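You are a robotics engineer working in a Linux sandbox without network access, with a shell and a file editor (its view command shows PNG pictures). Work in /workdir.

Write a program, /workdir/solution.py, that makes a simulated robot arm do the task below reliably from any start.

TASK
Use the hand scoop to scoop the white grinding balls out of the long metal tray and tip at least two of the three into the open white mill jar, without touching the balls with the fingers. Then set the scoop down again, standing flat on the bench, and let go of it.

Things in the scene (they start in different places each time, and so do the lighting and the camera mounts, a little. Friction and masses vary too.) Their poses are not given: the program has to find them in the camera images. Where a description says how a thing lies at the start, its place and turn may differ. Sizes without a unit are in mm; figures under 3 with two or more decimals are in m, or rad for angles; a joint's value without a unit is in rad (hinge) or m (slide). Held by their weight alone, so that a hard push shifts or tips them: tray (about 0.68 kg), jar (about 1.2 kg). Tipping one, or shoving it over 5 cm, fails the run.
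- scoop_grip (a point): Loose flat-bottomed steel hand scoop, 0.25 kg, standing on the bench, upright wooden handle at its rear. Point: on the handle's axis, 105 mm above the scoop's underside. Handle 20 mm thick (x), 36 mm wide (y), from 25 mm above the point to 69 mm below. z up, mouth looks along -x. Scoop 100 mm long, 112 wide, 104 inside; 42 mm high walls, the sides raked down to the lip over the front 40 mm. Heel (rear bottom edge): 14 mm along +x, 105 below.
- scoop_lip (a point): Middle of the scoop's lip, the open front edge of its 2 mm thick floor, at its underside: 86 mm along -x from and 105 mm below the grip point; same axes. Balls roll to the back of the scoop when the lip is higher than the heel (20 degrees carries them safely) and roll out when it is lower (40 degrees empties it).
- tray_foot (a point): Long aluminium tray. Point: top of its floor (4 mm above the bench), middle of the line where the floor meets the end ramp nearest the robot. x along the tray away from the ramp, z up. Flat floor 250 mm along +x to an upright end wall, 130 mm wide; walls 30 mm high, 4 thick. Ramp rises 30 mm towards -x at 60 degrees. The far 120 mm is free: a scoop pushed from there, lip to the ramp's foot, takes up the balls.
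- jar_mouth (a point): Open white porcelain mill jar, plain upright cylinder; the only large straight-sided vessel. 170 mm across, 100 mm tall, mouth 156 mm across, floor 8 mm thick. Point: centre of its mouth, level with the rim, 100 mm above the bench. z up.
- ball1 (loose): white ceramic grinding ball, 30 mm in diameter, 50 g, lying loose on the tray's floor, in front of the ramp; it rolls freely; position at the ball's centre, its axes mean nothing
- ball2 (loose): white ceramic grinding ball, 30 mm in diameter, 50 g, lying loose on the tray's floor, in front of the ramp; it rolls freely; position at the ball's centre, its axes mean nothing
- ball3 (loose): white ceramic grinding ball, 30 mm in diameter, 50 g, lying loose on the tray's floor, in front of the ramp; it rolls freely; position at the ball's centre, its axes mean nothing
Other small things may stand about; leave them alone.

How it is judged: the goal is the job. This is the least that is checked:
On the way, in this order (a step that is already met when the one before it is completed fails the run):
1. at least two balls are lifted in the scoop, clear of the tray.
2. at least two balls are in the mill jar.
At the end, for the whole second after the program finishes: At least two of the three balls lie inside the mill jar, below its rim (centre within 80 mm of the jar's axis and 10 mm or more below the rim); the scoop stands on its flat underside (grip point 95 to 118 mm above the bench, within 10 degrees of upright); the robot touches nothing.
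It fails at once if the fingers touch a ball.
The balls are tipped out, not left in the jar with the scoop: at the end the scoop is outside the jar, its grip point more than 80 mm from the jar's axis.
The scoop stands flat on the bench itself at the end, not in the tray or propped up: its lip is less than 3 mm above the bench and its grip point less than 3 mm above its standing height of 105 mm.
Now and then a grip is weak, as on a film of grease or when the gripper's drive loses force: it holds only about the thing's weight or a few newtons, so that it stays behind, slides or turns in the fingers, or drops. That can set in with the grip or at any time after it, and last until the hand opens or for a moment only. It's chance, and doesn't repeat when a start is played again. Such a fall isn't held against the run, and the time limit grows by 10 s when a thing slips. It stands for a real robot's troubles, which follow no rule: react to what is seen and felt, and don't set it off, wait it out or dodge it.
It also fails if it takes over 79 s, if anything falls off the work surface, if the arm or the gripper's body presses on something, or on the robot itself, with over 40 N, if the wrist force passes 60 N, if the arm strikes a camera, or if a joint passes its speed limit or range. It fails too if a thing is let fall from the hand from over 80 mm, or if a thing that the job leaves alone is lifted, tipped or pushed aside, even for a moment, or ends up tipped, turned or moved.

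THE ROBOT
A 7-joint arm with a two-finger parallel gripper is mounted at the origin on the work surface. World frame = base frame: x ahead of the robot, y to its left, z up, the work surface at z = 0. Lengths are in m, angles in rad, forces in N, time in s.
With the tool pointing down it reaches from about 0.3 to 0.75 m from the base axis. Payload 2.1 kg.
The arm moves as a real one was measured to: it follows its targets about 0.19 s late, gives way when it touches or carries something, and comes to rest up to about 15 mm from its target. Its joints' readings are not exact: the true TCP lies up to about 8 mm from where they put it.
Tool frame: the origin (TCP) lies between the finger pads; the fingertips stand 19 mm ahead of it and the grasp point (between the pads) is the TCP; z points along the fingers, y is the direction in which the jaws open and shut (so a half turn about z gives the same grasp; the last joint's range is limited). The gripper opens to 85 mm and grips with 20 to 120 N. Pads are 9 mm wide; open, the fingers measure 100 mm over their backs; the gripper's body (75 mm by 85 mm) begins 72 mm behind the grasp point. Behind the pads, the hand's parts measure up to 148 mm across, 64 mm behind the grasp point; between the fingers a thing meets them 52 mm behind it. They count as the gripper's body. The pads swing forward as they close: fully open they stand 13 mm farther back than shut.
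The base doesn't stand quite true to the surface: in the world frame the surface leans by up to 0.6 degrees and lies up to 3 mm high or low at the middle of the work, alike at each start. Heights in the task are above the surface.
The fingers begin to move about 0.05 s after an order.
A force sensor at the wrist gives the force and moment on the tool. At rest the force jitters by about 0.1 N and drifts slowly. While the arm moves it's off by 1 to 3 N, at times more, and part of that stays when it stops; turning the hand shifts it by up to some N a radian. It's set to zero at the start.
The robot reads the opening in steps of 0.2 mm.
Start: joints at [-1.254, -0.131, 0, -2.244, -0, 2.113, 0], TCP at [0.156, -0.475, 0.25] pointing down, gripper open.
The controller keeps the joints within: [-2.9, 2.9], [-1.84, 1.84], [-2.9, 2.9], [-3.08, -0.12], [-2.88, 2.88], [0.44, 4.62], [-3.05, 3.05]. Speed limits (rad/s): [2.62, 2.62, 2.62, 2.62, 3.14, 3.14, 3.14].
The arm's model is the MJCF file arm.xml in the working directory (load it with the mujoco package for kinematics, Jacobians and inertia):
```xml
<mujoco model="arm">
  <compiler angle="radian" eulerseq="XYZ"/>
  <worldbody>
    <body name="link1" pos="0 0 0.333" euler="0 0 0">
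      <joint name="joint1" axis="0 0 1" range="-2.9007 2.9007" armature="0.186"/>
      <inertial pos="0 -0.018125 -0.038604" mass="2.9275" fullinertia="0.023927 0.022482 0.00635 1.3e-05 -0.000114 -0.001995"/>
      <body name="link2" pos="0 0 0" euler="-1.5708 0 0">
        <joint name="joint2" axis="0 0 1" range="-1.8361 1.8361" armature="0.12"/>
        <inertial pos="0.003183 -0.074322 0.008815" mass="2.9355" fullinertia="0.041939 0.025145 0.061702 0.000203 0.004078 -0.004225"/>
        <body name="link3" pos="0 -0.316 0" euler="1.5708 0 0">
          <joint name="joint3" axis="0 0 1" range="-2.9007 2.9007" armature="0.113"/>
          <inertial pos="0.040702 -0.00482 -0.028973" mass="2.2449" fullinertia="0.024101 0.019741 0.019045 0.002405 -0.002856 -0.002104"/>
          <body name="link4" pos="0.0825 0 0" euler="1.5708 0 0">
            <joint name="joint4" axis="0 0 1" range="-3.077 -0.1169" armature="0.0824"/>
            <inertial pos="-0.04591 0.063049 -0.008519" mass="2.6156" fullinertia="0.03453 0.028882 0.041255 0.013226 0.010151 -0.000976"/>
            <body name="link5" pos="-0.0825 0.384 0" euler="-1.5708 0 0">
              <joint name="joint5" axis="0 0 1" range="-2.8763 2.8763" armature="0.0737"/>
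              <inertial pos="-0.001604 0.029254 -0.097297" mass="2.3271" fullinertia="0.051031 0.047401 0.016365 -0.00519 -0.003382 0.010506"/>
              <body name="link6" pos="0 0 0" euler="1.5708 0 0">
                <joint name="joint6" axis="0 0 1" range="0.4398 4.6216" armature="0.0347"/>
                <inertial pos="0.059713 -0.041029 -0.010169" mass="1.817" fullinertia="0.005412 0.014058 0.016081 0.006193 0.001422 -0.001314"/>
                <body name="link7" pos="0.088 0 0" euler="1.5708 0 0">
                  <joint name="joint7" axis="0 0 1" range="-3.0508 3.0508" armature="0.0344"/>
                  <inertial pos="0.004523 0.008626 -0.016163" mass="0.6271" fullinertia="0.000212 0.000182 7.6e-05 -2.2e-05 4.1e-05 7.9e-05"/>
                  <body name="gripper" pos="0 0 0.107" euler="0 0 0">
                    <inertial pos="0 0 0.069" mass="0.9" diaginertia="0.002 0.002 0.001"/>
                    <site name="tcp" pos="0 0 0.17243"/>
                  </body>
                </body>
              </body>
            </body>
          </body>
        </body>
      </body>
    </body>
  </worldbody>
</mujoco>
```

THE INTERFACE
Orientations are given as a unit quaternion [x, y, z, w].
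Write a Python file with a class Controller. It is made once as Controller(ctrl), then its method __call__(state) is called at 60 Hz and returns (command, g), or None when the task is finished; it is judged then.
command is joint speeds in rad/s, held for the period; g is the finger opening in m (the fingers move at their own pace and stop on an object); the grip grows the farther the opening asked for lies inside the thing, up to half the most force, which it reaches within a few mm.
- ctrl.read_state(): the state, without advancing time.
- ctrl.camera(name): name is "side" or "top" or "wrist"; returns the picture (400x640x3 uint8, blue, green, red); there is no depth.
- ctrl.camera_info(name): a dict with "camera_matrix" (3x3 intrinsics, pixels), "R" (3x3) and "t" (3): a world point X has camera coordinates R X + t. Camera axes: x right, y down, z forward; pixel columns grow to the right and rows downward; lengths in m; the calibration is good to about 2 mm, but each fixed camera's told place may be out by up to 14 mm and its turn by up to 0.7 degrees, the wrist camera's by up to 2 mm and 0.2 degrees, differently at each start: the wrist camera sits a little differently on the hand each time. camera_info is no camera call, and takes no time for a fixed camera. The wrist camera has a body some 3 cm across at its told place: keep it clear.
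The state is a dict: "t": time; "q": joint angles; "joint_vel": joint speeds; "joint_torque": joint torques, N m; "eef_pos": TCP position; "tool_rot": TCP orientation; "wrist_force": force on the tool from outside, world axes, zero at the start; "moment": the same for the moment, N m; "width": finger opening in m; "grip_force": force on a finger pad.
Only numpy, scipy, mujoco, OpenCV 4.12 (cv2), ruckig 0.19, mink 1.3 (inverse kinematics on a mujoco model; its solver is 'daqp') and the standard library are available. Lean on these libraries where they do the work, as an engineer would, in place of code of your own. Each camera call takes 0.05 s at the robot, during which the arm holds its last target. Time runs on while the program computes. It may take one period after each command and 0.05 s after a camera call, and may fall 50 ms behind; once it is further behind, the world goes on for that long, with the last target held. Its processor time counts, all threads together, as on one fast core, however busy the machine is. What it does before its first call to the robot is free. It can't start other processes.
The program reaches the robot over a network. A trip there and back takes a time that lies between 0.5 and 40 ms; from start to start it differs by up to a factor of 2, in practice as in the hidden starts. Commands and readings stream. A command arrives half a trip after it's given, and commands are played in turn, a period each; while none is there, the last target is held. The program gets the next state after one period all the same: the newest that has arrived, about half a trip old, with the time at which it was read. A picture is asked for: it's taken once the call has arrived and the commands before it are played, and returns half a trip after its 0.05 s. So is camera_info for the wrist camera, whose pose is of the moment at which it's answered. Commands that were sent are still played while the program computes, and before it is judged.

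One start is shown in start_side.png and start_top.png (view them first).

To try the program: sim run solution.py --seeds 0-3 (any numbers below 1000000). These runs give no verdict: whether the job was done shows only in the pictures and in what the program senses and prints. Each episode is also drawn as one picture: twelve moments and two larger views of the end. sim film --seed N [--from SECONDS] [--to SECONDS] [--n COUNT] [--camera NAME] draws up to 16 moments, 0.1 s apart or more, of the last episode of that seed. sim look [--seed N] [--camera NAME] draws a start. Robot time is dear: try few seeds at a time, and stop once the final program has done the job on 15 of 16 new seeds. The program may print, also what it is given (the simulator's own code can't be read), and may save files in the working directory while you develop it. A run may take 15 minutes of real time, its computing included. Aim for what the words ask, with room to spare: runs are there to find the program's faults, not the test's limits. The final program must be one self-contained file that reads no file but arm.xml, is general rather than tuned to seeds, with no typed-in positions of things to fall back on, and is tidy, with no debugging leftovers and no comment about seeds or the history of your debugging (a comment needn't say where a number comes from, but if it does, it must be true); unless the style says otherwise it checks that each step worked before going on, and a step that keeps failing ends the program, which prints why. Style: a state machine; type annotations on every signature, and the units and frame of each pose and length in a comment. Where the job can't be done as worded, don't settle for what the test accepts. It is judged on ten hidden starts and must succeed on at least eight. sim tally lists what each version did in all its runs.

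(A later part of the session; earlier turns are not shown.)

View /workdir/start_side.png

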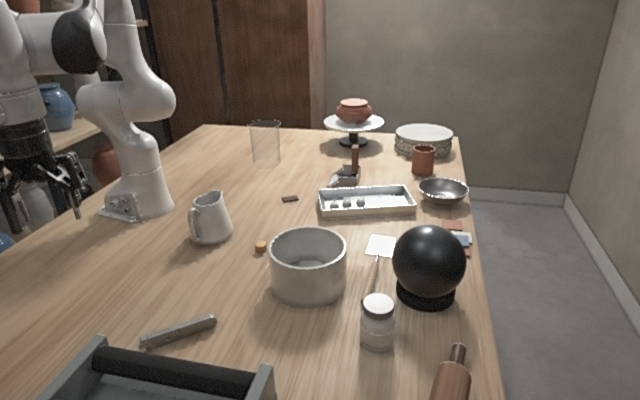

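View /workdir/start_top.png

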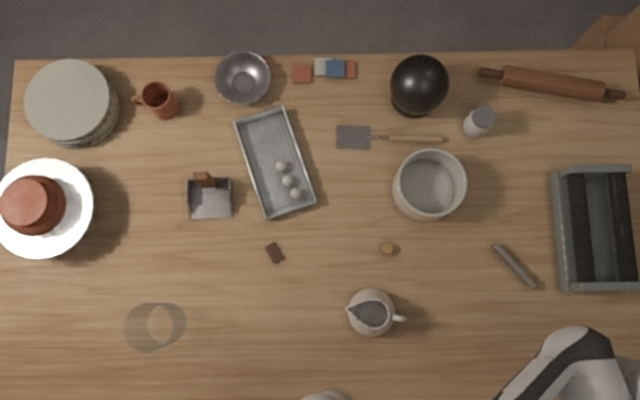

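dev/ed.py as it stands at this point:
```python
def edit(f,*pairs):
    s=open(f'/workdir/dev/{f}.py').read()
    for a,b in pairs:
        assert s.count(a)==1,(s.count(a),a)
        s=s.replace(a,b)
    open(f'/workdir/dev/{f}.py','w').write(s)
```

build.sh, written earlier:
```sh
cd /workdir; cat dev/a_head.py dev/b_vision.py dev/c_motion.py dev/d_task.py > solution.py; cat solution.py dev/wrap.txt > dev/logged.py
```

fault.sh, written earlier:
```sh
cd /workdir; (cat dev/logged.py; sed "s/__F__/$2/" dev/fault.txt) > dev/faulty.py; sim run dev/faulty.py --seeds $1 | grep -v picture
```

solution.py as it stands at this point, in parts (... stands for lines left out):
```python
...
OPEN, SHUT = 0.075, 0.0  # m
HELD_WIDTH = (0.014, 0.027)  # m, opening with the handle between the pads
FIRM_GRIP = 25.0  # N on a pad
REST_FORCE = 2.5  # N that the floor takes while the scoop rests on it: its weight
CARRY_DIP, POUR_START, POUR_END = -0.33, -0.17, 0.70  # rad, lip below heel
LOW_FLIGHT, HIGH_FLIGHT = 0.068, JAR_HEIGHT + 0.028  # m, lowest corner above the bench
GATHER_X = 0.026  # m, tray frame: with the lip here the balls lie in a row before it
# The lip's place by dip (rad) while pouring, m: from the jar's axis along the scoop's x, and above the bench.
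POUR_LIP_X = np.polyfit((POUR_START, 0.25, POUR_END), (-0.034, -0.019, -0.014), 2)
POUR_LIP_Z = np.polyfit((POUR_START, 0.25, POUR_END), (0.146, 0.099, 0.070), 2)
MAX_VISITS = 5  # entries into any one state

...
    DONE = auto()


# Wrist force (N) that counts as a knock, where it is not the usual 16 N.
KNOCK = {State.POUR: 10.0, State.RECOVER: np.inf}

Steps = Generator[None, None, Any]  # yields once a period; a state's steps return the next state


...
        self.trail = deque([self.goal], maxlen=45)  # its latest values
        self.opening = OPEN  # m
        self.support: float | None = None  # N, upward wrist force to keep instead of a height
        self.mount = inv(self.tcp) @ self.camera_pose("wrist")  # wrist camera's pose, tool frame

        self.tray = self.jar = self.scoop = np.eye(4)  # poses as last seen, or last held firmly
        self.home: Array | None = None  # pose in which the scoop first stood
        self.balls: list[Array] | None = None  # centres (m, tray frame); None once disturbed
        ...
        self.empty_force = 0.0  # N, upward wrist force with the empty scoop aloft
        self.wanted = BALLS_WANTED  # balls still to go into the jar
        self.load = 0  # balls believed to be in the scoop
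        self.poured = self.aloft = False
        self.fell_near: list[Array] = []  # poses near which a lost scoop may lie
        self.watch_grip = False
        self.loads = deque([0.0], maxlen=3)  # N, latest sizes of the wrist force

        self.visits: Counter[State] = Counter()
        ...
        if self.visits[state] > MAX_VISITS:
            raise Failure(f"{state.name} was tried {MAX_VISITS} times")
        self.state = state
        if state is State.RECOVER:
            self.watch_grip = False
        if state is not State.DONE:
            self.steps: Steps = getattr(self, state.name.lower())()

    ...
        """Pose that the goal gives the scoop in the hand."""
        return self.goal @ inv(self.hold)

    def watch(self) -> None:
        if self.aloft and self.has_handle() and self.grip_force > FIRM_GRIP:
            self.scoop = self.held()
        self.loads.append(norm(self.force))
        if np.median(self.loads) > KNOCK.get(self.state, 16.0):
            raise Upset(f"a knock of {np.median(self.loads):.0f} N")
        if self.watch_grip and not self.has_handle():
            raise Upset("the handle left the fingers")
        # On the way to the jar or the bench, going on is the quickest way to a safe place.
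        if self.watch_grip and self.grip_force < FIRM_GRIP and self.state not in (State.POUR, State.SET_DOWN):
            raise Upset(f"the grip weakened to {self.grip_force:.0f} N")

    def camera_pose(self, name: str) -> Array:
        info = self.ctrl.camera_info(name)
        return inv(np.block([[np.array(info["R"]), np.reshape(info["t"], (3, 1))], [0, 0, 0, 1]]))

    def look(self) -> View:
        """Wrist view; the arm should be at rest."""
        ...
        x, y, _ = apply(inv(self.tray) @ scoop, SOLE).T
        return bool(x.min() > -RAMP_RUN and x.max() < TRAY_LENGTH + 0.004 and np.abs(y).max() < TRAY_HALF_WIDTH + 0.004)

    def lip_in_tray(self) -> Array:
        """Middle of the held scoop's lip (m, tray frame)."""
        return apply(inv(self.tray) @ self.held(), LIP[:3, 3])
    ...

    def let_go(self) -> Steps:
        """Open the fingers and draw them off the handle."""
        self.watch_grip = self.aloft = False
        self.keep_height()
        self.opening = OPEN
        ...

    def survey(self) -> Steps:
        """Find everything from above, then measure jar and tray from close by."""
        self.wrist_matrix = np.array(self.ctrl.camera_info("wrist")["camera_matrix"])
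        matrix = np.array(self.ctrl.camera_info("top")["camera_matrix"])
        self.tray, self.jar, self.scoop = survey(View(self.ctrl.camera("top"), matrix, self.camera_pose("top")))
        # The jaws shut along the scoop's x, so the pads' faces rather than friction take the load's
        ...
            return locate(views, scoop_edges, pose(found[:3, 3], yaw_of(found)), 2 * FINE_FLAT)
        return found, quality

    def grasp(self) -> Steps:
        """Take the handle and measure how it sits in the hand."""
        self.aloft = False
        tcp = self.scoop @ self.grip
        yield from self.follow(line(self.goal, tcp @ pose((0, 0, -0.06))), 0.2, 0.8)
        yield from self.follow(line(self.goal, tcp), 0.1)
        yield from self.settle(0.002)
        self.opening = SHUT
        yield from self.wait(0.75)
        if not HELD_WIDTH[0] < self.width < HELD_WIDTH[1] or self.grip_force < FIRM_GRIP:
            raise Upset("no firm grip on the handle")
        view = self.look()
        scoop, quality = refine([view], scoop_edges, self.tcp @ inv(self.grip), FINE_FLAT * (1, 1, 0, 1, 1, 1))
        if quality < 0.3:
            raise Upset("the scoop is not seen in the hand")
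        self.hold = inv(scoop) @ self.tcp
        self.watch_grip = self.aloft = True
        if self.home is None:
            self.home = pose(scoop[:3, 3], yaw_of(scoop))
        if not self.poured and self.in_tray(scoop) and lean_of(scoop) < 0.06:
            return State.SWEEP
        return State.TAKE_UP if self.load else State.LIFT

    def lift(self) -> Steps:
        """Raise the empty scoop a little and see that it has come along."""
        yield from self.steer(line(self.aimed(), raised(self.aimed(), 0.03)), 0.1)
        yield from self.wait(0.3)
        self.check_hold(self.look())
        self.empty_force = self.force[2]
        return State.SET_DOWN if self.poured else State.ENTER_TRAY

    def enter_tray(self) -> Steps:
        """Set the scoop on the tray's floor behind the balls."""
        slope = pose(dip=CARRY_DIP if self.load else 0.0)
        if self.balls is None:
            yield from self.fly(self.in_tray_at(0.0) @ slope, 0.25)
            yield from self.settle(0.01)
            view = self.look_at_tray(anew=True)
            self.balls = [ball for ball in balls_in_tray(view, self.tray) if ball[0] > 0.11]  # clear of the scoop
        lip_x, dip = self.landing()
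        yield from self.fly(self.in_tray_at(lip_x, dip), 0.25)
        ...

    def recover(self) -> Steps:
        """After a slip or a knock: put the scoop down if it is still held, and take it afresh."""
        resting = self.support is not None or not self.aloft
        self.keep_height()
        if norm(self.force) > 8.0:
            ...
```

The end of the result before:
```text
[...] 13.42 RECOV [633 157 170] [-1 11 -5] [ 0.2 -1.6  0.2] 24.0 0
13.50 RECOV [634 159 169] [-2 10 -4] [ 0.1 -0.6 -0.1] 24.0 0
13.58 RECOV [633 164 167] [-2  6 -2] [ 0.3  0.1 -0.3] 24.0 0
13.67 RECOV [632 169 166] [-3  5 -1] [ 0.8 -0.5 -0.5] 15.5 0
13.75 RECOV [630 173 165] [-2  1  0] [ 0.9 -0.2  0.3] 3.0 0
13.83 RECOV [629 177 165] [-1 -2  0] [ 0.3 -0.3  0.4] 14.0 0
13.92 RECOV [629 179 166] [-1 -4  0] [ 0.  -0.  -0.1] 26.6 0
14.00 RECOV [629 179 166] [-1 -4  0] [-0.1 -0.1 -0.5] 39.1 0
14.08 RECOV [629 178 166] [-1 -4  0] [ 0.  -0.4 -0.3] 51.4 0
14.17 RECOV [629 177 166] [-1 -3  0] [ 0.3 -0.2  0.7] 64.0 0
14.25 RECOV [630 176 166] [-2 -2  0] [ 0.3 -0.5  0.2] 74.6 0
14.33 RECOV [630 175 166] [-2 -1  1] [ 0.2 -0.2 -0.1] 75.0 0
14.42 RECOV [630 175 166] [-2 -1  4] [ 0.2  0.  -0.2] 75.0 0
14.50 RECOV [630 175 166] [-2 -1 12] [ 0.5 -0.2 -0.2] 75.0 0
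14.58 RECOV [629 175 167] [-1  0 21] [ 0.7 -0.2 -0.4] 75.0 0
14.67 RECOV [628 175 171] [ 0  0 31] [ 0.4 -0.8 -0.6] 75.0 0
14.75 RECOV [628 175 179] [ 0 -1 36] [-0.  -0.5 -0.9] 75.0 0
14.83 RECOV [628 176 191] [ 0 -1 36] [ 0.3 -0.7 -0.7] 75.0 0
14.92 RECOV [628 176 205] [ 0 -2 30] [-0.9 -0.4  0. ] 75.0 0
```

View /workdir/pics/part_2_6.png

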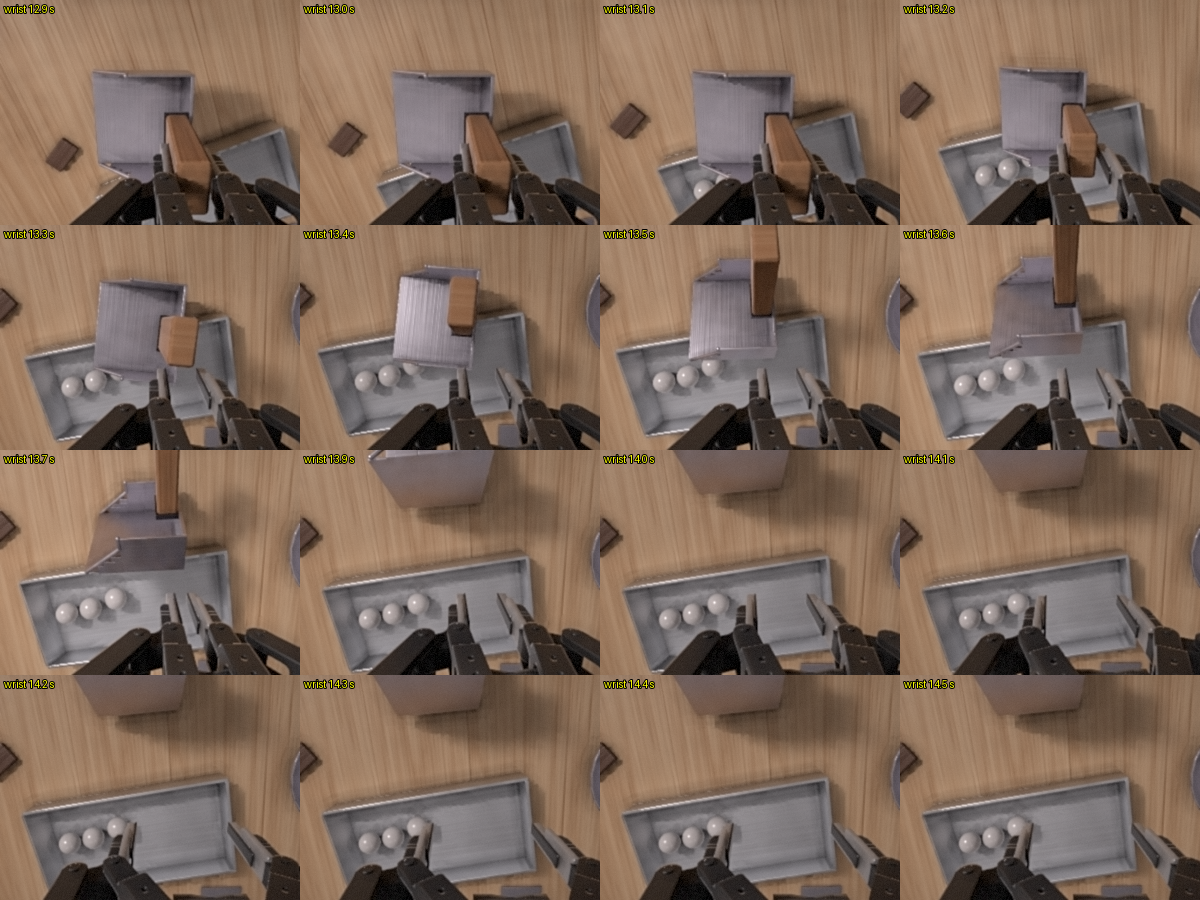

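```bash
cd /workdir/dev; python3 - <<'E'
from ed import edit
s=open('d_task.py').read()
a=s.index("    def grasp(");b=s.index("    def enter_tray(")
s=s[:a]+'''    def grasp(self) -> Steps:
        """Take the handle and measure how it sits in the hand."""
        in_jar = self.over_jar(self.scoop)
        grip = raised(self.grip, 0.03 if in_jar else 0.0)  # keeps the fingertips above the rim
        tcp = self.scoop @ grip
        yield from self.follow(line(self.goal, tcp @ pose((0, 0, -0.06))), 0.2, 0.8)
        yield from self.follow(line(self.goal, tcp), 0.1)
        yield from self.settle(0.002)
        self.opening = SHUT
        yield from self.wait(0.75)
        if not HELD_WIDTH[0] < self.width < HELD_WIDTH[1] or self.grip_force < FIRM_GRIP:
            raise Upset("no firm grip on the handle")
        view = self.look()
        self.disregard_rims(view)
        scoop, quality = refine([view], scoop_edges, self.tcp @ inv(grip), FINE_FLAT * (1, 1, 0, 1, 1, 1))
        if quality < GOOD_FIT / 2:
            raise Upset("the scoop is not seen in the hand")
        self.hold, self.holding = inv(scoop) @ self.tcp, True
        if self.home is None:
            self.home = pose(scoop[:3, 3], yaw_of(scoop))
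        if in_jar or lean_of(scoop) > 0.06:
            return State.LIFT
        if self.in_tray(scoop) and not self.poured:
            return State.SWEEP
        return State.TAKE_UP if self.load else State.LIFT

    def lift(self) -> Steps:
        """Raise the scoop off what it rests on and see that it has come along."""
        start = self.aimed()
        end = afloat(start, self.jar[2, 3] + HIGH_FLIGHT) if self.over_jar(start) else raised(start, 0.03)
        yield from self.steer(line(start, end), 0.1)
        yield from self.wait(0.3)
        self.check_hold(self.look())
        if self.load:
            return State.TAKE_UP
        self.empty_force = self.force[2]
        return State.SET_DOWN if self.poured else State.ENTER_TRAY

'''+s[b:]
open('d_task.py','w').write(s)
edit('d_task',
("    def lip_in_tray(","""    def over_jar(self, scoop: Array) -> bool:
        return bool(norm((scoop @ PAN)[:2, 3] - self.jar[:2, 3]) < JAR_RADIUS)

    def lip_in_tray("""),
("        self.watch_grip = False\n        self.loads","        self.loads"),
("self.poured = self.aloft = False","self.holding = self.poured = False"),
("        if state is State.RECOVER:\n            self.watch_grip = False\n",""),
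("self.watch_grip = self.aloft = False","self.holding = False"),("not self.aloft","not self.holding"),
("0.068, JAR","0.060, JAR"),("(0.146, 0.099, 0.070)","(0.146, 0.095, 0.064)"),
)
s=open('d_task.py').read()
a=s.index("    def watch(");b=s.index("    def camera_pose(")
s=s[:a]+'''    def watch(self) -> None:
        """Raise Upset on a knock or a failing grip."""
        self.loads.append(norm(self.force))
        if self.holding and self.has_handle() and self.grip_force > FIRM_GRIP:
            self.scoop = self.held()
        if self.state is State.RECOVER:
            return
        if np.median(self.loads) > (KNOCK_AT_JAR if self.state is State.POUR else KNOCK):
            raise Upset(f"a knock of {np.median(self.loads):.0f} N")
        if self.holding and not self.has_handle():
            raise Upset("the handle left the fingers")
        # On the way to the jar or the bench, going on is the quickest way to a safe place.
        if self.holding and self.grip_force < FIRM_GRIP and self.state not in (State.POUR, State.SET_DOWN):
            raise Upset(f"the grip weakened to {self.grip_force:.0f} N")

'''+s[b:]
open('d_task.py','w').write(s)
edit('d_task',("# Wrist force (N) that counts as a knock, where it is not the usual 16 N.\nKNOCK = {State.POUR: 10.0, State.RECOVER: np.inf}\n\n",""),
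("REST_FORCE =","KNOCK, KNOCK_AT_JAR = 16.0, 11.0  # N at the wrist\nREST_FORCE ="),
("        self.wrist_matrix = np.array(self.ctrl.camera_info(\"wrist\")[\"camera_matrix\"])\n",""),
("# wrist camera's pose, tool frame\n","# wrist camera's pose, tool frame\n        self.wrist_matrix = np.array(ctrl.camera_info(\"wrist\")[\"camera_matrix\"])  # px\n"))
E
sh build.sh; cd ..; sed -n '/^# -* job/,$p' solution.py
```

```bash
cd /workdir; sh dev/fault.sh 2,6,12 "{'15388':('POUR',5.3,1.2,.05),'22825':('LIFT',0.0,1.6,.0203),'1529':('ENTER_TRAY',3.0,.12,.0215)}"
```

```text
# ----------------------------------------------------------------------------- job
GRASP_HEIGHT = 0.092  # m, TCP above the scoop's underside
IN_SIGHT = pose((0.022, -0.024, 0))  # tool frame: shift that centres what lay straight below the TCP
OPEN, SHUT = 0.075, 0.0  # m
HELD_WIDTH = (0.014, 0.027)  # m, opening with the handle between the pads
FIRM_GRIP = 25.0  # N on a pad
KNOCK, KNOCK_AT_JAR = 16.0, 11.0  # N at the wrist
REST_FORCE = 2.5  # N that the floor takes while the scoop rests on it: its weight
CARRY_DIP, POUR_START, POUR_END = -0.33, -0.17, 0.70  # rad, lip below heel
LOW_FLIGHT, HIGH_FLIGHT = 0.060, JAR_HEIGHT + 0.028  # m, lowest corner above the bench
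GATHER_X = 0.026  # m, tray frame: with the lip here the balls lie in a row before it
# The lip's place by dip (rad) while pouring, m: from the jar's axis along the scoop's x, and above the bench.
POUR_LIP_X = np.polyfit((POUR_START, 0.25, POUR_END), (-0.034, -0.019, -0.014), 2)
POUR_LIP_Z = np.polyfit((POUR_START, 0.25, POUR_END), (0.146, 0.095, 0.064), 2)
MAX_VISITS = 5  # entries into any one state


class State(Enum):
    SURVEY = auto()
    FIND_SCOOP = auto()
    GRASP = auto()
    LIFT = auto()
    ENTER_TRAY = auto()
    SWEEP = auto()
    TAKE_UP = auto()
    POUR = auto()
    SET_DOWN = auto()
    CHECK_JAR = auto()
    RECOVER = auto()
    DONE = auto()


Steps = Generator[None, None, Any]  # yields once a period; a state's steps return the next state


class Controller:
    """State machine; the method named after a state runs it."""

    def __init__(self, ctrl: Any) -> None:
        self.ctrl = ctrl
        self.read(ctrl.read_state())
        self.servo = Servo(self.q)
        self.planner = Kinematics(self.q)
        self.goal = self.tcp  # pose wanted of the TCP
        self.trail = deque([self.goal], maxlen=45)  # its latest values
        self.opening = OPEN  # m
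        self.support: float | None = None  # N, upward wrist force to keep instead of a height
        self.mount = inv(self.tcp) @ self.camera_pose("wrist")  # wrist camera's pose, tool frame
        self.wrist_matrix = np.array(ctrl.camera_info("wrist")["camera_matrix"])  # px

        self.tray = self.jar = self.scoop = np.eye(4)  # poses as last seen, or last held firmly
        self.home: Array | None = None  # pose in which the scoop first stood
        self.balls: list[Array] | None = None  # centres (m, tray frame); None once disturbed
        self.grip = np.eye(4)  # intended TCP pose, scoop frame
        self.hold = np.eye(4)  # measured TCP pose, scoop frame
        self.empty_force = 0.0  # N, upward wrist force with the empty scoop aloft
        self.wanted = BALLS_WANTED  # balls still to go into the jar
        self.load = 0  # balls believed to be in the scoop
        self.holding = self.poured = False
        self.fell_near: list[Array] = []  # poses near which a lost scoop may lie
        self.loads = deque([0.0], maxlen=3)  # N, latest sizes of the wrist force

        self.visits: Counter[State] = Counter()
        self.enter(State.SURVEY)

    def __call__(self, state: dict[str, Any]) -> tuple[Array, float] | None:
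        self.read(state)
        try:
            self.advance()
        except Failure as reason:
            print(f"{self.time:.1f} s: giving up in {self.state.name}: {reason}")
            return None
        if self.state is State.DONE:
            return None
        self.trail.append(self.goal)
        excess = None if self.support is None else self.force[2] - self.support
        return self.servo.speeds(self.goal, self.q, excess), self.opening

    def advance(self) -> None:
        """Run the present state for a period."""
        try:
            self.watch()
            next(self.steps)
        except StopIteration as finished:
            self.enter(finished.value)
        except Upset as reason:
            print(f"{self.time:.1f} s: {reason} in {self.state.name}")
            self.enter(State.RECOVER)

    def enter(self, state: State) -> None:
        self.visits[state] += 1
        if self.visits[state] > MAX_VISITS:
            raise Failure(f"{state.name} was tried {MAX_VISITS} times")
        self.state = state
        if state is not State.DONE:
            self.steps: Steps = getattr(self, state.name.lower())()

    # ---- senses
    def read(self, state: dict[str, Any]) -> None:
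        self.time = state["t"]
        self.q = np.array(state["q"])
        self.moving = np.abs(state["joint_vel"]).max() > 0.04
        self.tcp = pose(state["eef_pos"])  # pose by the joints' readings
        self.tcp[:3, :3] = Rotation.from_quat(state["tool_rot"]).as_matrix()
        self.force = np.array(state["wrist_force"])  # N, world
        self.width, self.grip_force = state["width"], state["grip_force"]  # m, N

    def has_handle(self) -> bool:
        return self.opening == SHUT and self.width > HELD_WIDTH[0]

    def held(self) -> Array:
        """Pose of the scoop in the hand."""
        return self.tcp @ inv(self.hold)

    def aimed(self) -> Array:
        """Pose that the goal gives the scoop in the hand."""
        return self.goal @ inv(self.hold)

    def watch(self) -> None:
        """Raise Upset on a knock or a failing grip."""
        self.loads.append(norm(self.force))
        if self.holding and self.has_handle() and self.grip_force > FIRM_GRIP:
            self.scoop = self.held()
        if self.state is State.RECOVER:
            return
        if np.median(self.loads) > (KNOCK_AT_JAR if self.state is State.POUR else KNOCK):
            raise Upset(f"a knock of {np.median(self.loads):.0f} N")
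        if self.holding and not self.has_handle():
            raise Upset("the handle left the fingers")
        # On the way to the jar or the bench, going on is the quickest way to a safe place.
        if self.holding and self.grip_force < FIRM_GRIP and self.state not in (State.POUR, State.SET_DOWN):
            raise Upset(f"the grip weakened to {self.grip_force:.0f} N")

    def camera_pose(self, name: str) -> Array:
        info = self.ctrl.camera_info(name)
        return inv(np.block([[np.array(info["R"]), np.reshape(info["t"], (3, 1))], [0, 0, 0, 1]]))

    def look(self) -> View:
        """Wrist view; the arm should be at rest."""
        image = self.ctrl.camera("wrist")
        self.read(self.ctrl.read_state())
        return View(image, self.wrist_matrix, self.tcp @ self.mount, hand_boxes(self.tcp, self.width))

    def look_at_tray(self, anew: bool = False) -> View:
        """Wrist view that updates the tray's pose, from around the scoop in the hand."""
        view = self.look()
        fingers, scoop = view.blockers, self.held()
        pan = Box(scoop, SOLE[0] - 0.003, SOLE[-1] + (0.003, 0.003, SCOOP_WALL))
        view.blockers = [*fingers, pan, handle_box(scoop)]
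        if anew:
            tray, quality = locate([view], tray_edges, self.tray, ON_BENCH / 2)
            self.tray = tray if quality > GOOD_FIT else self.tray
        else:
            self.tray = self.remeasured(view, tray_edges, self.tray)
        view.blockers = fingers
        return view

    def look_for_scoop(self) -> View:
        """Wrist view without the rims of tray and jar; updates their poses, as a fall may shift them."""
        view = self.look()
        if self.fell_near:
            self.tray = self.remeasured(view, tray_edges, self.tray)
            self.jar = self.remeasured(view, jar_edges, self.jar, FINE_FLAT * ROUND)
        self.disregard_rims(view)
        return view

    def disregard_rims(self, view: View) -> None:
        view.disregard(apply(self.tray, tray_outline(TRAY_SHEET / 2)))
        view.disregard(apply(self.jar, jar_outline((JAR_RADIUS + JAR_MOUTH_RADIUS) / 2)))

    @staticmethod
    def remeasured(view: View, model: Model, known: Array, spread: Array = FINE_FLAT) -> Array:
        """A known pose, corrected by the view if that shows the thing well."""
        found, quality = refine([view], model, known, spread)
        return found if quality > 0.6 else known

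    def check_hold(self, view: View, tolerate: float = 0.0) -> None:
        """See that the scoop sits in the hand as it did; a slide up to `tolerate` (m) is allowed for."""
        self.disregard_rims(view)
        slid = slide_in_hand(view, self.held(), self.hold[:3, 3])
        if slid is None:
            return
        hold = inv(slid) @ self.tcp
        slide = norm(hold[:3, 3] - self.hold[:3, 3])  # m
        if slide >= tolerate:
            raise Upset(f"the scoop has slid {1000 * slide:.0f} mm in the fingers")
        print(f"{self.time:.1f} s: allowing for a slide of {1000 * slide:.0f} mm")
        self.hold = hold

    def in_tray(self, scoop: Array) -> bool:
        """Whether the scoop's whole underside is over the tray's inside."""
        x, y, _ = apply(inv(self.tray) @ scoop, SOLE).T
        return bool(x.min() > -RAMP_RUN and x.max() < TRAY_LENGTH + 0.004 and np.abs(y).max() < TRAY_HALF_WIDTH + 0.004)

    def over_jar(self, scoop: Array) -> bool:
        return bool(norm((scoop @ PAN)[:2, 3] - self.jar[:2, 3]) < JAR_RADIUS)

    def lip_in_tray(self) -> Array:
        """Middle of the held scoop's lip (m, tray frame)."""
        return apply(inv(self.tray) @ self.held(), LIP[:3, 3])

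    def at_home(self, scoop: Array) -> bool:
        """Whether the scoop stands flat on the patch of bench where it first stood."""
        off = apply(scoop, SOLE) - apply(self.home, SOLE)  # m
        return bool(norm(off[:, :2], axis=1).max() < 0.012 and np.abs(off[:, 2]).max() < 0.006)

    # ---- moves
    def wait(self, duration: float) -> Steps:
        for _ in range(round(duration / PERIOD)):
            yield

    def follow(self, path: Path, speed: float, acceleration: float = 0.5) -> Steps:
        """Take the TCP along a path at m/s and m/s^2; a radian of turn counts as 0.3 m."""
        marks = [path(progress) for progress in np.linspace(0, 1, 7)]
        legs = [twist(a, b) for a, b in zip(marks[:-1], marks[1:])]
        length = sum(max(norm(leg[:3]), 0.3 * norm(leg[3:])) for leg in legs)  # m
        for progress in timing(length, speed, acceleration):
            self.goal = path(progress)
            yield

    def steer(self, path: Path, speed: float, acceleration: float = 0.5) -> Steps:
        """Take the scoop in the hand along a path."""
        yield from self.follow(lambda progress: path(progress) @ self.hold, speed, acceleration)

    def settle(self, tolerance: float, patience: float = 1.2) -> Steps:
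        """Wait up to `patience` (s) for the TCP to rest within `tolerance` (m) of its goal."""
        yield from self.wait(0.25)
        for _ in range(round(patience / PERIOD)):
            error = twist(self.tcp, self.goal)
            if not self.moving and norm(error[:3]) < tolerance and norm(error[3:]) < 5 * tolerance:
                return
            yield

    def hover(self, tcp: Array) -> Steps:
        """Bring the empty hand to rest at a TCP pose."""
        yield from self.follow(arc(self.goal, tcp), 0.5, 0.9)
        yield from self.settle(0.012)

    def flight(self, start: Array, end: Array) -> Path:
        """Path for the scoop from above one pose to above another: low, but clear of the jar."""
        straight = line(start @ PAN, end @ PAN)

        def path(progress: float) -> Array:
            pan = straight(progress)
            nearness = np.clip((0.33 - norm(pan[:2, 3] - self.jar[:2, 3])) / 0.17, 0, 1)
            height = LOW_FLIGHT + (HIGH_FLIGHT - LOW_FLIGHT) * (1 - np.cos(np.pi * nearness)) / 2
            return afloat(pan @ inv(PAN), self.jar[2, 3] + height)

        return path

    def fly(self, end: Array, speed: float) -> Steps:
        """Carry the scoop to above a pose."""
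        path = self.flight(self.aimed(), end)
        yield from self.steer(line(self.aimed(), path(0)), 0.15)
        yield from self.steer(path, speed)

    def land(self, scoop: Array) -> Steps:
        """Lower the scoop until something carries it; returns how far above the pose that was (m)."""
        free = self.force[2]
        above = self.aimed()[2, 3] - scoop[2, 3]
        while above > -0.015 and self.force[2] - free < (3.5 if above > 0.012 else 2.0):
            above -= np.clip(2.5 * above, 0.018, 0.06) * PERIOD
            self.goal = raised(scoop, above) @ self.hold
            yield
        self.keep_height()
        self.support = free + REST_FORCE
        yield from self.wait(0.15)
        for _ in range(round(1.0 / PERIOD)):
            if self.force[2] > free + REST_FORCE / 2:
                break
            yield
        return self.held()[2, 3] - scoop[2, 3]

    def keep_height(self) -> None:
        """Make the present height the goal, ending any force control."""
        self.support = None
        self.goal = raised(self.goal, self.tcp[2, 3] - self.goal[2, 3])

    def let_go(self) -> Steps:
        """Open the fingers and draw them off the handle."""
        self.holding = False
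        self.keep_height()
        self.opening = OPEN
        yield from self.wait(0.55)
        if self.width < OPEN - 0.015:
            yield from self.wait(1.0)
        if self.width < HELD_WIDTH[1] + 0.01:
            raise Failure("the fingers do not open")
        yield from self.follow(line(self.goal, self.goal @ pose((0, 0, -0.075))), 0.2, 0.8)

    # ---- plans
    def in_tray_at(self, lip_x: float, dip: float = 0.0, aside: float = 0.0) -> Array:
        """Pose of the scoop at a dip (rad), its lip on the tray's floor at (lip_x, aside) (m, tray frame)."""
        return self.tray @ pose((lip_x, aside, 0), dip=dip) @ inv(LIP)

    def landing(self) -> tuple[float, float]:
        """Lip's x (m, tray frame) at which the scoop fits in behind most balls, and a dip (rad).

        Lowering the lip leans the hand towards the robot, which brings a far tray within reach.
        """
        along = np.array([ball[0] for ball in self.balls])
        free = [x for x in (0.130, 0.135, 0.140, 0.143, *np.arange(0.125, 0.04, -0.005))
                if not ((along > x - BALL_RADIUS - 0.007) & (along < x + 0.107 + BALL_RADIUS)).any()]
        for x in sorted(free, key=lambda x: (along > x).sum()):
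            for dip in (0.0, 0.1, 0.2, 0.3):
                if self.planner.reaches(self.q, [raised(self.in_tray_at(x, dip), HIGH_FLIGHT) @ self.hold]):
                    return x, dip
        raise Failure("the tray has no free place within reach for the scoop")

    def pouring(self, heading: float, dip: float) -> Array:
        """Pose of the scoop at a heading and a dip (rad): the lip sinks into the jar as it tips."""
        lip = pose((np.polyval(POUR_LIP_X, dip), 0, np.polyval(POUR_LIP_Z, dip)), dip=dip)
        return pose(self.jar[:3, 3], heading) @ lip @ inv(LIP)

    def pour_heading(self, start: Array) -> float:
        """A heading (rad) at which the arm can pour, if possible with the heel towards the tray."""
        towards = self.in_tray_at(0.1)[:2, 3] - self.jar[:2, 3]
        liked = np.clip(np.arctan2(towards[1], towards[0]), -0.7, 0.7)
        for heading in sorted(np.linspace(-1.5, 1.5, 21), key=lambda h: abs(h - liked)):
            path = self.flight(start, self.pouring(heading, POUR_START))
            poses = [path(progress) for progress in (0.3, 0.6, 0.8)]
            poses += [self.pouring(heading, dip) for dip in np.linspace(POUR_START, POUR_END, 5)]
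            if self.planner.reaches(self.q, [scoop @ self.hold for scoop in poses]):
                return heading
        raise Failure("the jar is out of reach")

    # ---- states
    def inspect(self, name: str, model: Model, guess: Array, spread: Array, tcp: Array) -> Steps:
        """Measure a thing with the wrist camera from a TCP pose; returns its pose and the view."""
        for extra in (0.0, 0.04):  # m higher
            yield from self.hover(raised(tcp, extra))
            view = self.look()
            found, quality = locate([view], model, guess, spread * (1 + 15 * extra))
            if quality > GOOD_FIT:
                return found, view
        raise Failure(f"the wrist camera does not find the {name}")

    def inspect_jar(self) -> Steps:
        x, y = self.jar[:2, 3]
        tcp = pose((x, y, 0.17), np.arctan2(y, x) / 2) @ self.grip @ IN_SIGHT
        self.jar, view = yield from self.inspect("jar", jar_edges, self.jar, ON_BENCH * ROUND, tcp)
        return len(balls_in_jar(view, self.jar))

    def inspect_tray(self) -> Steps:
        tcp = self.tray @ pose(((TRAY_LENGTH - RAMP_RUN) / 2, 0, 0.13)) @ self.grip @ IN_SIGHT
        self.tray, view = yield from self.inspect("tray", tray_edges, self.tray, ON_BENCH, tcp)
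        self.balls = balls_in_tray(view, self.tray)

    def survey(self) -> Steps:
        """Find everything from above, then measure jar and tray from close by."""
        matrix = np.array(self.ctrl.camera_info("top")["camera_matrix"])
        self.tray, self.jar, self.scoop = survey(View(self.ctrl.camera("top"), matrix, self.camera_pose("top")))
        # The jaws shut along the scoop's x, so the pads' faces rather than friction take the load's
        # moment.  The wrist is turned the way that leaves its last joint room on the jar's side.
        turn = np.copysign(np.pi / 2, self.jar[1, 3])
        self.grip = self.hold = pose((0, 0, GRASP_HEIGHT), turn) @ np.diag([1.0, -1.0, -1.0, 1.0])
        yield from self.inspect_jar()
        yield from self.inspect_tray()
        return State.FIND_SCOOP

    def find_scoop(self) -> Steps:
        """Measure the scoop where it stands, or near where it may have fallen."""
        places = [self.scoop] + [p for p in self.fell_near if norm(twist(p, self.scoop)[:2]) > 0.06]
        for wider in (1.0, 1.6):
            for place in places:
                found, quality = yield from self.seek(place, wider)
                if quality > GOOD_FIT:
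                    self.scoop, self.fell_near = found, []
                    finished = self.poured and not self.load and self.at_home(found)
                    return State.CHECK_JAR if finished else State.GRASP
        raise Failure("the scoop is not to be seen in a pose that can be grasped")

    def seek(self, place: Array, wider: float) -> Steps:
        """Look for the scoop below a pose; returns its pose and the fit's quality."""
        middle = (place @ PAN)[:2, 3]  # m, world
        flat = pose((*middle, self.jar[2, 3]), yaw_of(place)) @ inv(PAN)
        height = 0.19 if self.fell_near and norm(middle - self.jar[:2, 3]) < 0.16 else 0.12  # m
        yield from self.hover(raised(flat, height + 0.12 * (wider - 1)) @ PAN @ self.grip @ IN_SIGHT)
        view = self.look_for_scoop()
        factor = np.array([wider, wider, 1, 1, 1, wider])
        found, quality = locate([view], scoop_edges, flat, factor * (DROPPED_FLAT if self.fell_near else ON_BENCH), 1500)
        if self.fell_near:
            askew, best = max((locate([view], scoop_edges, guess, factor * DROPPED_ASKEW, 3000)
                               for guess in (raised(flat, 0.025), raised(place, -0.025))), key=lambda fit: fit[1])
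            if lean_of(askew) > 0.1 and best > GOOD_FIT and quality < max(GOOD_FIT, best - 0.12):
                return (yield from self.confirm_askew(view, askew))
        return found, quality

    def confirm_askew(self, view: View, guess: Array) -> Steps:
        """Measure a leaning scoop from a second place; returns its pose and the fit's quality."""
        tcp = guess @ pose((-0.01, 0, 0.10)) @ self.grip
        if not self.planner.reaches(self.q, [tcp, guess @ self.grip]):
            return guess, 0.0
        yield from self.hover(tcp)
        views = [view, self.look_for_scoop()]
        found, quality = locate(views, scoop_edges, guess, DROPPED_ASKEW / 3, 1500)
        if lean_of(found) < 0.1:
            return locate(views, scoop_edges, pose(found[:3, 3], yaw_of(found)), 2 * FINE_FLAT)
        return found, quality

    def grasp(self) -> Steps:
        """Take the handle and measure how it sits in the hand."""
        in_jar = self.over_jar(self.scoop)
        grip = raised(self.grip, 0.03 if in_jar else 0.0)  # keeps the fingertips above the rim
        tcp = self.scoop @ grip
        yield from self.follow(line(self.goal, tcp @ pose((0, 0, -0.06))), 0.2, 0.8)
        yield from self.follow(line(self.goal, tcp), 0.1)
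        yield from self.settle(0.002)
        self.opening = SHUT
        yield from self.wait(0.75)
        if not HELD_WIDTH[0] < self.width < HELD_WIDTH[1] or self.grip_force < FIRM_GRIP:
            raise Upset("no firm grip on the handle")
        view = self.look()
        self.disregard_rims(view)
        scoop, quality = refine([view], scoop_edges, self.tcp @ inv(grip), FINE_FLAT * (1, 1, 0, 1, 1, 1))
        if quality < GOOD_FIT / 2:
            raise Upset("the scoop is not seen in the hand")
        self.hold, self.holding = inv(scoop) @ self.tcp, True
        if self.home is None:
            self.home = pose(scoop[:3, 3], yaw_of(scoop))
        if in_jar or lean_of(scoop) > 0.06:
            return State.LIFT
        if self.in_tray(scoop) and not self.poured:
            return State.SWEEP
        return State.TAKE_UP if self.load else State.LIFT

    def lift(self) -> Steps:
        """Raise the scoop off what it rests on and see that it has come along."""
        start = self.aimed()
        end = afloat(start, self.jar[2, 3] + HIGH_FLIGHT) if self.over_jar(start) else raised(start, 0.03)
        yield from self.steer(line(start, end), 0.1)
        yield from self.wait(0.3)
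        self.check_hold(self.look())
        if self.load:
            return State.TAKE_UP
        self.empty_force = self.force[2]
        return State.SET_DOWN if self.poured else State.ENTER_TRAY

    def enter_tray(self) -> Steps:
        """Set the scoop on the tray's floor behind the balls."""
        slope = pose(dip=CARRY_DIP if self.load else 0.0)
        if self.balls is None:
            yield from self.fly(self.in_tray_at(0.0) @ slope, 0.25)
            yield from self.settle(0.01)
            view = self.look_at_tray(anew=True)
            self.balls = [ball for ball in balls_in_tray(view, self.tray) if ball[0] > 0.11]  # clear of the scoop
        lip_x, dip = self.landing()
        yield from self.fly(self.in_tray_at(lip_x, dip), 0.25)
        yield from self.settle(0.008)
        self.check_hold(self.look_at_tray())
        yield from self.steer(line(self.aimed(), raised(self.in_tray_at(lip_x, dip), TRAY_WALL + 0.012)), 0.1)
        yield from self.settle(0.003)
        if not self.load:
            self.empty_force = self.force[2]
        self.balls = None
        above = yield from self.land(self.in_tray_at(lip_x, dip))
        if above > 0.012:
            print(f"{self.time:.1f} s: the scoop came to rest {1000 * above:.0f} mm above the tray's floor")
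            self.keep_height()
            return State.ENTER_TRAY
        return State.SWEEP

    def push_to(self, lip_x: float, aside: float, speed: float) -> Steps:
        """Slide the lip over the floor to (lip_x, aside) (m, tray frame), levelling the scoop."""
        start, end = self.aimed() @ LIP, self.in_tray_at(lip_x, aside=aside) @ LIP
        end[2, 3] = start[2, 3]
        path = line(start, end)
        yield from self.steer(lambda progress: path(progress) @ inv(LIP), speed, 0.15)

    def sweep(self) -> Steps:
        """Push the scoop along the floor until the ramp has forced the balls over its lip."""
        if self.support is None:
            self.support = self.empty_force + REST_FORCE
        aside = 0.0  # m, tray frame
        if self.lip_in_tray()[0] > GATHER_X:
            yield from self.push_to(GATHER_X, 0.0, 0.06)
            yield from self.wait(0.35)
            # A ball against the tray's wall would ride up the scoop's raked side: move over to it.
            across = [ball[1] for ball in balls_in_tray(self.look_at_tray(), self.tray, 0.05)] + [0.0]
            aside = np.clip(max(max(across) - 0.042, 0) + min(min(across) + 0.042, 0), -0.005, 0.005)
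            if abs(aside) > 0.002:
                yield from self.push_to(self.lip_in_tray()[0], aside, 0.03)
        for _ in range(2):
            yield from self.push_to(0.002, aside, 0.03)
            yield from self.wait(0.35)
            balls = balls_in_scoop(self.look_at_tray(), self.held(), LIP_X - 0.012)
            aboard = sum(ball[0] > LIP_X + 0.002 for ball in balls)
            if aboard == len(balls) or self.lip_in_tray()[0] < 0.004:
                break
        self.load = max(self.load, aboard)
        return State.TAKE_UP

    def take_up(self) -> Steps:
        """Rock the scoop back on its heel, raise it and count the balls in it."""
        self.keep_height()
        heel = self.aimed() @ HEEL
        rocked = pose(heel[:3, 3], yaw_of(heel)) @ pose((-0.010, 0, 0.008), dip=CARRY_DIP)
        rock = line(heel, rocked)
        yield from self.steer(lambda progress: rock(progress) @ inv(HEEL), 0.12, 0.3)
        yield from self.steer(line(self.aimed(), raised(self.aimed(), 0.035)), 0.1)
        yield from self.wait(0.35)
        view = self.look()
        seen = len(balls_in_scoop(view, self.held()))
        self.check_hold(view)
        felt = (self.empty_force - self.force[2]) / BALL_WEIGHT
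        print(f"{self.time:.1f} s: balls in the scoop: {self.load} before lifting, {seen} in sight, {felt:.1f} by weight")
        # The handle hides balls, and the weight may be a ball out either way.
        self.load = int(min(max(seen, felt + 0.2, min(self.load, felt + 1.2)), 3))
        if self.load >= self.wanted or (self.poured and seen):
            return State.POUR
        if self.poured:
            self.load = 0
            return State.SET_DOWN
        return State.ENTER_TRAY

    def pour(self) -> Steps:
        """Carry the balls to the jar and tip them in."""
        heading = self.pour_heading(self.aimed())
        yield from self.fly(self.pouring(heading, POUR_START), 0.2)
        yield from self.settle(0.006, 0.6)
        self.check_hold(self.look(), tolerate=0.03)
        yield from self.steer(line(self.aimed(), self.pouring(heading, POUR_START)), 0.1)
        self.poured = True
        yield from self.steer(lambda u: self.pouring(heading, POUR_START + u * (POUR_END - POUR_START)), 0.16, 0.4)
        for _ in range(3):
            yield from self.wait(0.5)
            self.load = len(balls_in_scoop(self.look(), self.held()))
            if not self.load:
                break
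        yield from self.steer(lambda u: raised(self.pouring(heading, POUR_END * (1 - u)), 0.012 * u), 0.25, 0.6)
        return State.TAKE_UP if self.load else State.SET_DOWN

    def set_down(self) -> Steps:
        """Stand the scoop where it first stood, let go and see that it stands flat."""
        yield from self.fly(self.home, 0.3)
        yield from self.settle(0.003)
        self.check_hold(self.look(), tolerate=0.045)
        yield from self.land(self.home)
        yield from self.let_go()
        yield from self.hover(raised(self.goal, 0.03))
        self.scoop, quality = locate([self.look_for_scoop()], scoop_edges, self.home, 2 * FINE_FLAT)
        if quality > GOOD_FIT and self.at_home(self.scoop):
            return State.CHECK_JAR
        print(f"{self.time:.1f} s: the scoop does not seem to stand flat")
        self.scoop, self.fell_near = self.home, [self.home]
        return State.FIND_SCOOP

    def check_jar(self) -> Steps:
        """Count the balls in the jar; go round again if the tray holds what is missing."""
        yield from self.follow(line(self.goal, raised(self.goal, max(0.0, 0.24 - self.goal[2, 3]))), 0.3, 0.9)
        count = yield from self.inspect_jar()
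        print(f"{self.time:.1f} s: {count} balls in the jar")
        if count >= BALLS_WANTED:
            return State.DONE
        self.wanted, self.poured = BALLS_WANTED - count, False
        yield from self.inspect_tray()
        if len(self.balls) < self.wanted:
            raise Failure("too few balls are left in the tray")
        return State.FIND_SCOOP

    def recover(self) -> Steps:
        """After a slip or a knock: put the scoop down if it is still held, and take it afresh."""
        resting = self.support is not None or not self.holding
        self.keep_height()
        if norm(self.force) > 8.0:
            yield from self.follow(line(self.goal, self.trail[0]), 0.15, 1.0)
        self.fell_near = [self.held()]
        if self.has_handle() and not resting:
            yield from self.put_back()
        if self.home is not None and norm(twist(self.scoop, self.home)[:2]) > 0.03:
            self.balls = None
        yield from self.let_go()
        return State.FIND_SCOOP

    def put_back(self) -> Steps:
        """Land the scoop on the nearest safe place, for as long as it stays in the fingers."""
        if self.in_tray(self.aimed()):
            place = self.in_tray_at(np.clip(self.lip_in_tray()[0], 0.004, 0.14))
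        else:
            place = self.in_tray_at(0.01) if self.load else self.home
        for _ in self.deliver(place):
            if not self.has_handle():
                self.fell_near.append(self.held())
                return
            yield
        self.fell_near.append(self.scoop)
        self.scoop = place

    def deliver(self, place: Array) -> Steps:
        """Bring the scoop down at a pose, though it may hang lower in the fingers than it did."""
        if norm(twist(self.aimed() @ PAN, place @ PAN)[:2]) > 0.03:
            yield from self.fly(place, 0.25)
        above = max(self.aimed()[2, 3] - place[2, 3], 0.0)
        yield from self.steer(line(self.aimed(), raised(place, above)), 0.2)
        yield from self.wait(0.2)
        yield from self.land(place)
```

```text
seed 2: ran (57.03 s, 3.92 s of it while the program computed)
  peaks (forces smoothed over 0.04 s; joint_speed as a share of its limit): {'wrist_N': 17.0, 'joint_speed': 0.48}
  printed:
    log 15388
    25.2 s: balls in the scoop: 2 before lifting, 2 in sight, 4.7 by weight
    fault ('POUR', 5.3, 1.2, 0.05) at 30.4
    32.1 s: the handle left the fingers in POUR
    41.8 s: a knock of 16 N in LIFT
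    55.4 s: 3 balls in the jar
    SURVEY 0.0 FIND_SCOOP 4.2 GRASP 6.1 LIFT 9.3 ENTER_TRAY 10.5 SWEEP 17.6 TAKE_UP 22.4 POUR 25.2 RECOVER 32.1 FIND_SCOOP 33.5 GRASP 37.3 LIFT 41.1 RECOVER 41.8 FIND_SCOOP 50.9 CHECK_JAR 52.0 DONE 55.4
       rj1.00 rt0.97 B108:-19,23:12,61:-11 rs0.79 rs0.55 rt0.90 rt0.92 B15:22,6:-9,8:-43 rt0.97 rt1.00 rj0.92 rs0.36 rs0.55 rs0.38 rt0.20 rj0.68  rs0.28 rt0.66 rj0.00 rs0.79 rs0.85 rs0.86 rj1.00
seed 6: ran (55.69 s, 3.0 s of it while the program computed)
  peaks (forces smoothed over 0.04 s; joint_speed as a share of its limit): {'wrist_N': 4.54, 'joint_speed': 0.44}
  printed:
    log 22825
    fault ('LIFT', 0.0, 1.6, 0.0203) at 9.9
    10.1 s: the grip weakened to 14 N in LIFT
    34.3 s: balls in the scoop: 3 before lifting, 2 in sight, 5.1 by weight
    54.0 s: 3 balls in the jar
    SURVEY 0.0 FIND_SCOOP 4.5 GRASP 6.5 LIFT 10.0 RECOVER 10.1 FIND_SCOOP 13.1 GRASP 14.3 LIFT 18.4 ENTER_TRAY 19.6 SWEEP 26.2 TAKE_UP 31.5 POUR 34.3 SET_DOWN 42.3 CHECK_JAR 51.1 DONE 54.0
       rj0.99 rt0.80 B98:19,25:7,61:11 rs0.66 rs0.73 rt0.95 rj0.00 rs0.71 rs0.74 rs0.74 rs0.68 rt0.76 rt0.87 B5:22,6:-43,10:53 rt0.88 rs0.71 rj1.00
seed 12: ran (65.38 s, 3.2 s of it while the program computed)
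  peaks (forces smoothed over 0.04 s; joint_speed as a share of its limit): {'wrist_N': 6.33, 'joint_speed': 0.43}
  printed:
    log 1529
    fault ('ENTER_TRAY', 3.0, 0.12, 0.0215) at 14.1
    14.2 s: the grip weakened to 6 N in ENTER_TRAY
    42.3 s: balls in the scoop: 2 before lifting, 2 in sight, 2.5 by weight
    63.7 s: 3 balls in the jar
    SURVEY 0.0 FIND_SCOOP 4.4 GRASP 6.8 LIFT 10.0 ENTER_TRAY 11.2 RECOVER 14.2 FIND_SCOOP 20.3 GRASP 21.4 LIFT 25.2 ENTER_TRAY 26.3 SWEEP 34.4 TAKE_UP 39.4 POUR 42.3 SET_DOWN 50.5 CHECK_JAR 60.2 DONE 63.7
       rj1.00 rt0.84 B98:2,61:22,20:-14 rs0.83 rs0.48 rt0.00 rj0.00 rs0.76 rs0.71 rs0.76 rs0.47 rt0.82 rt0.99 B8:-45,10:26,6:-5 rt0.98 rs0.76 rj1.00
3 run
```

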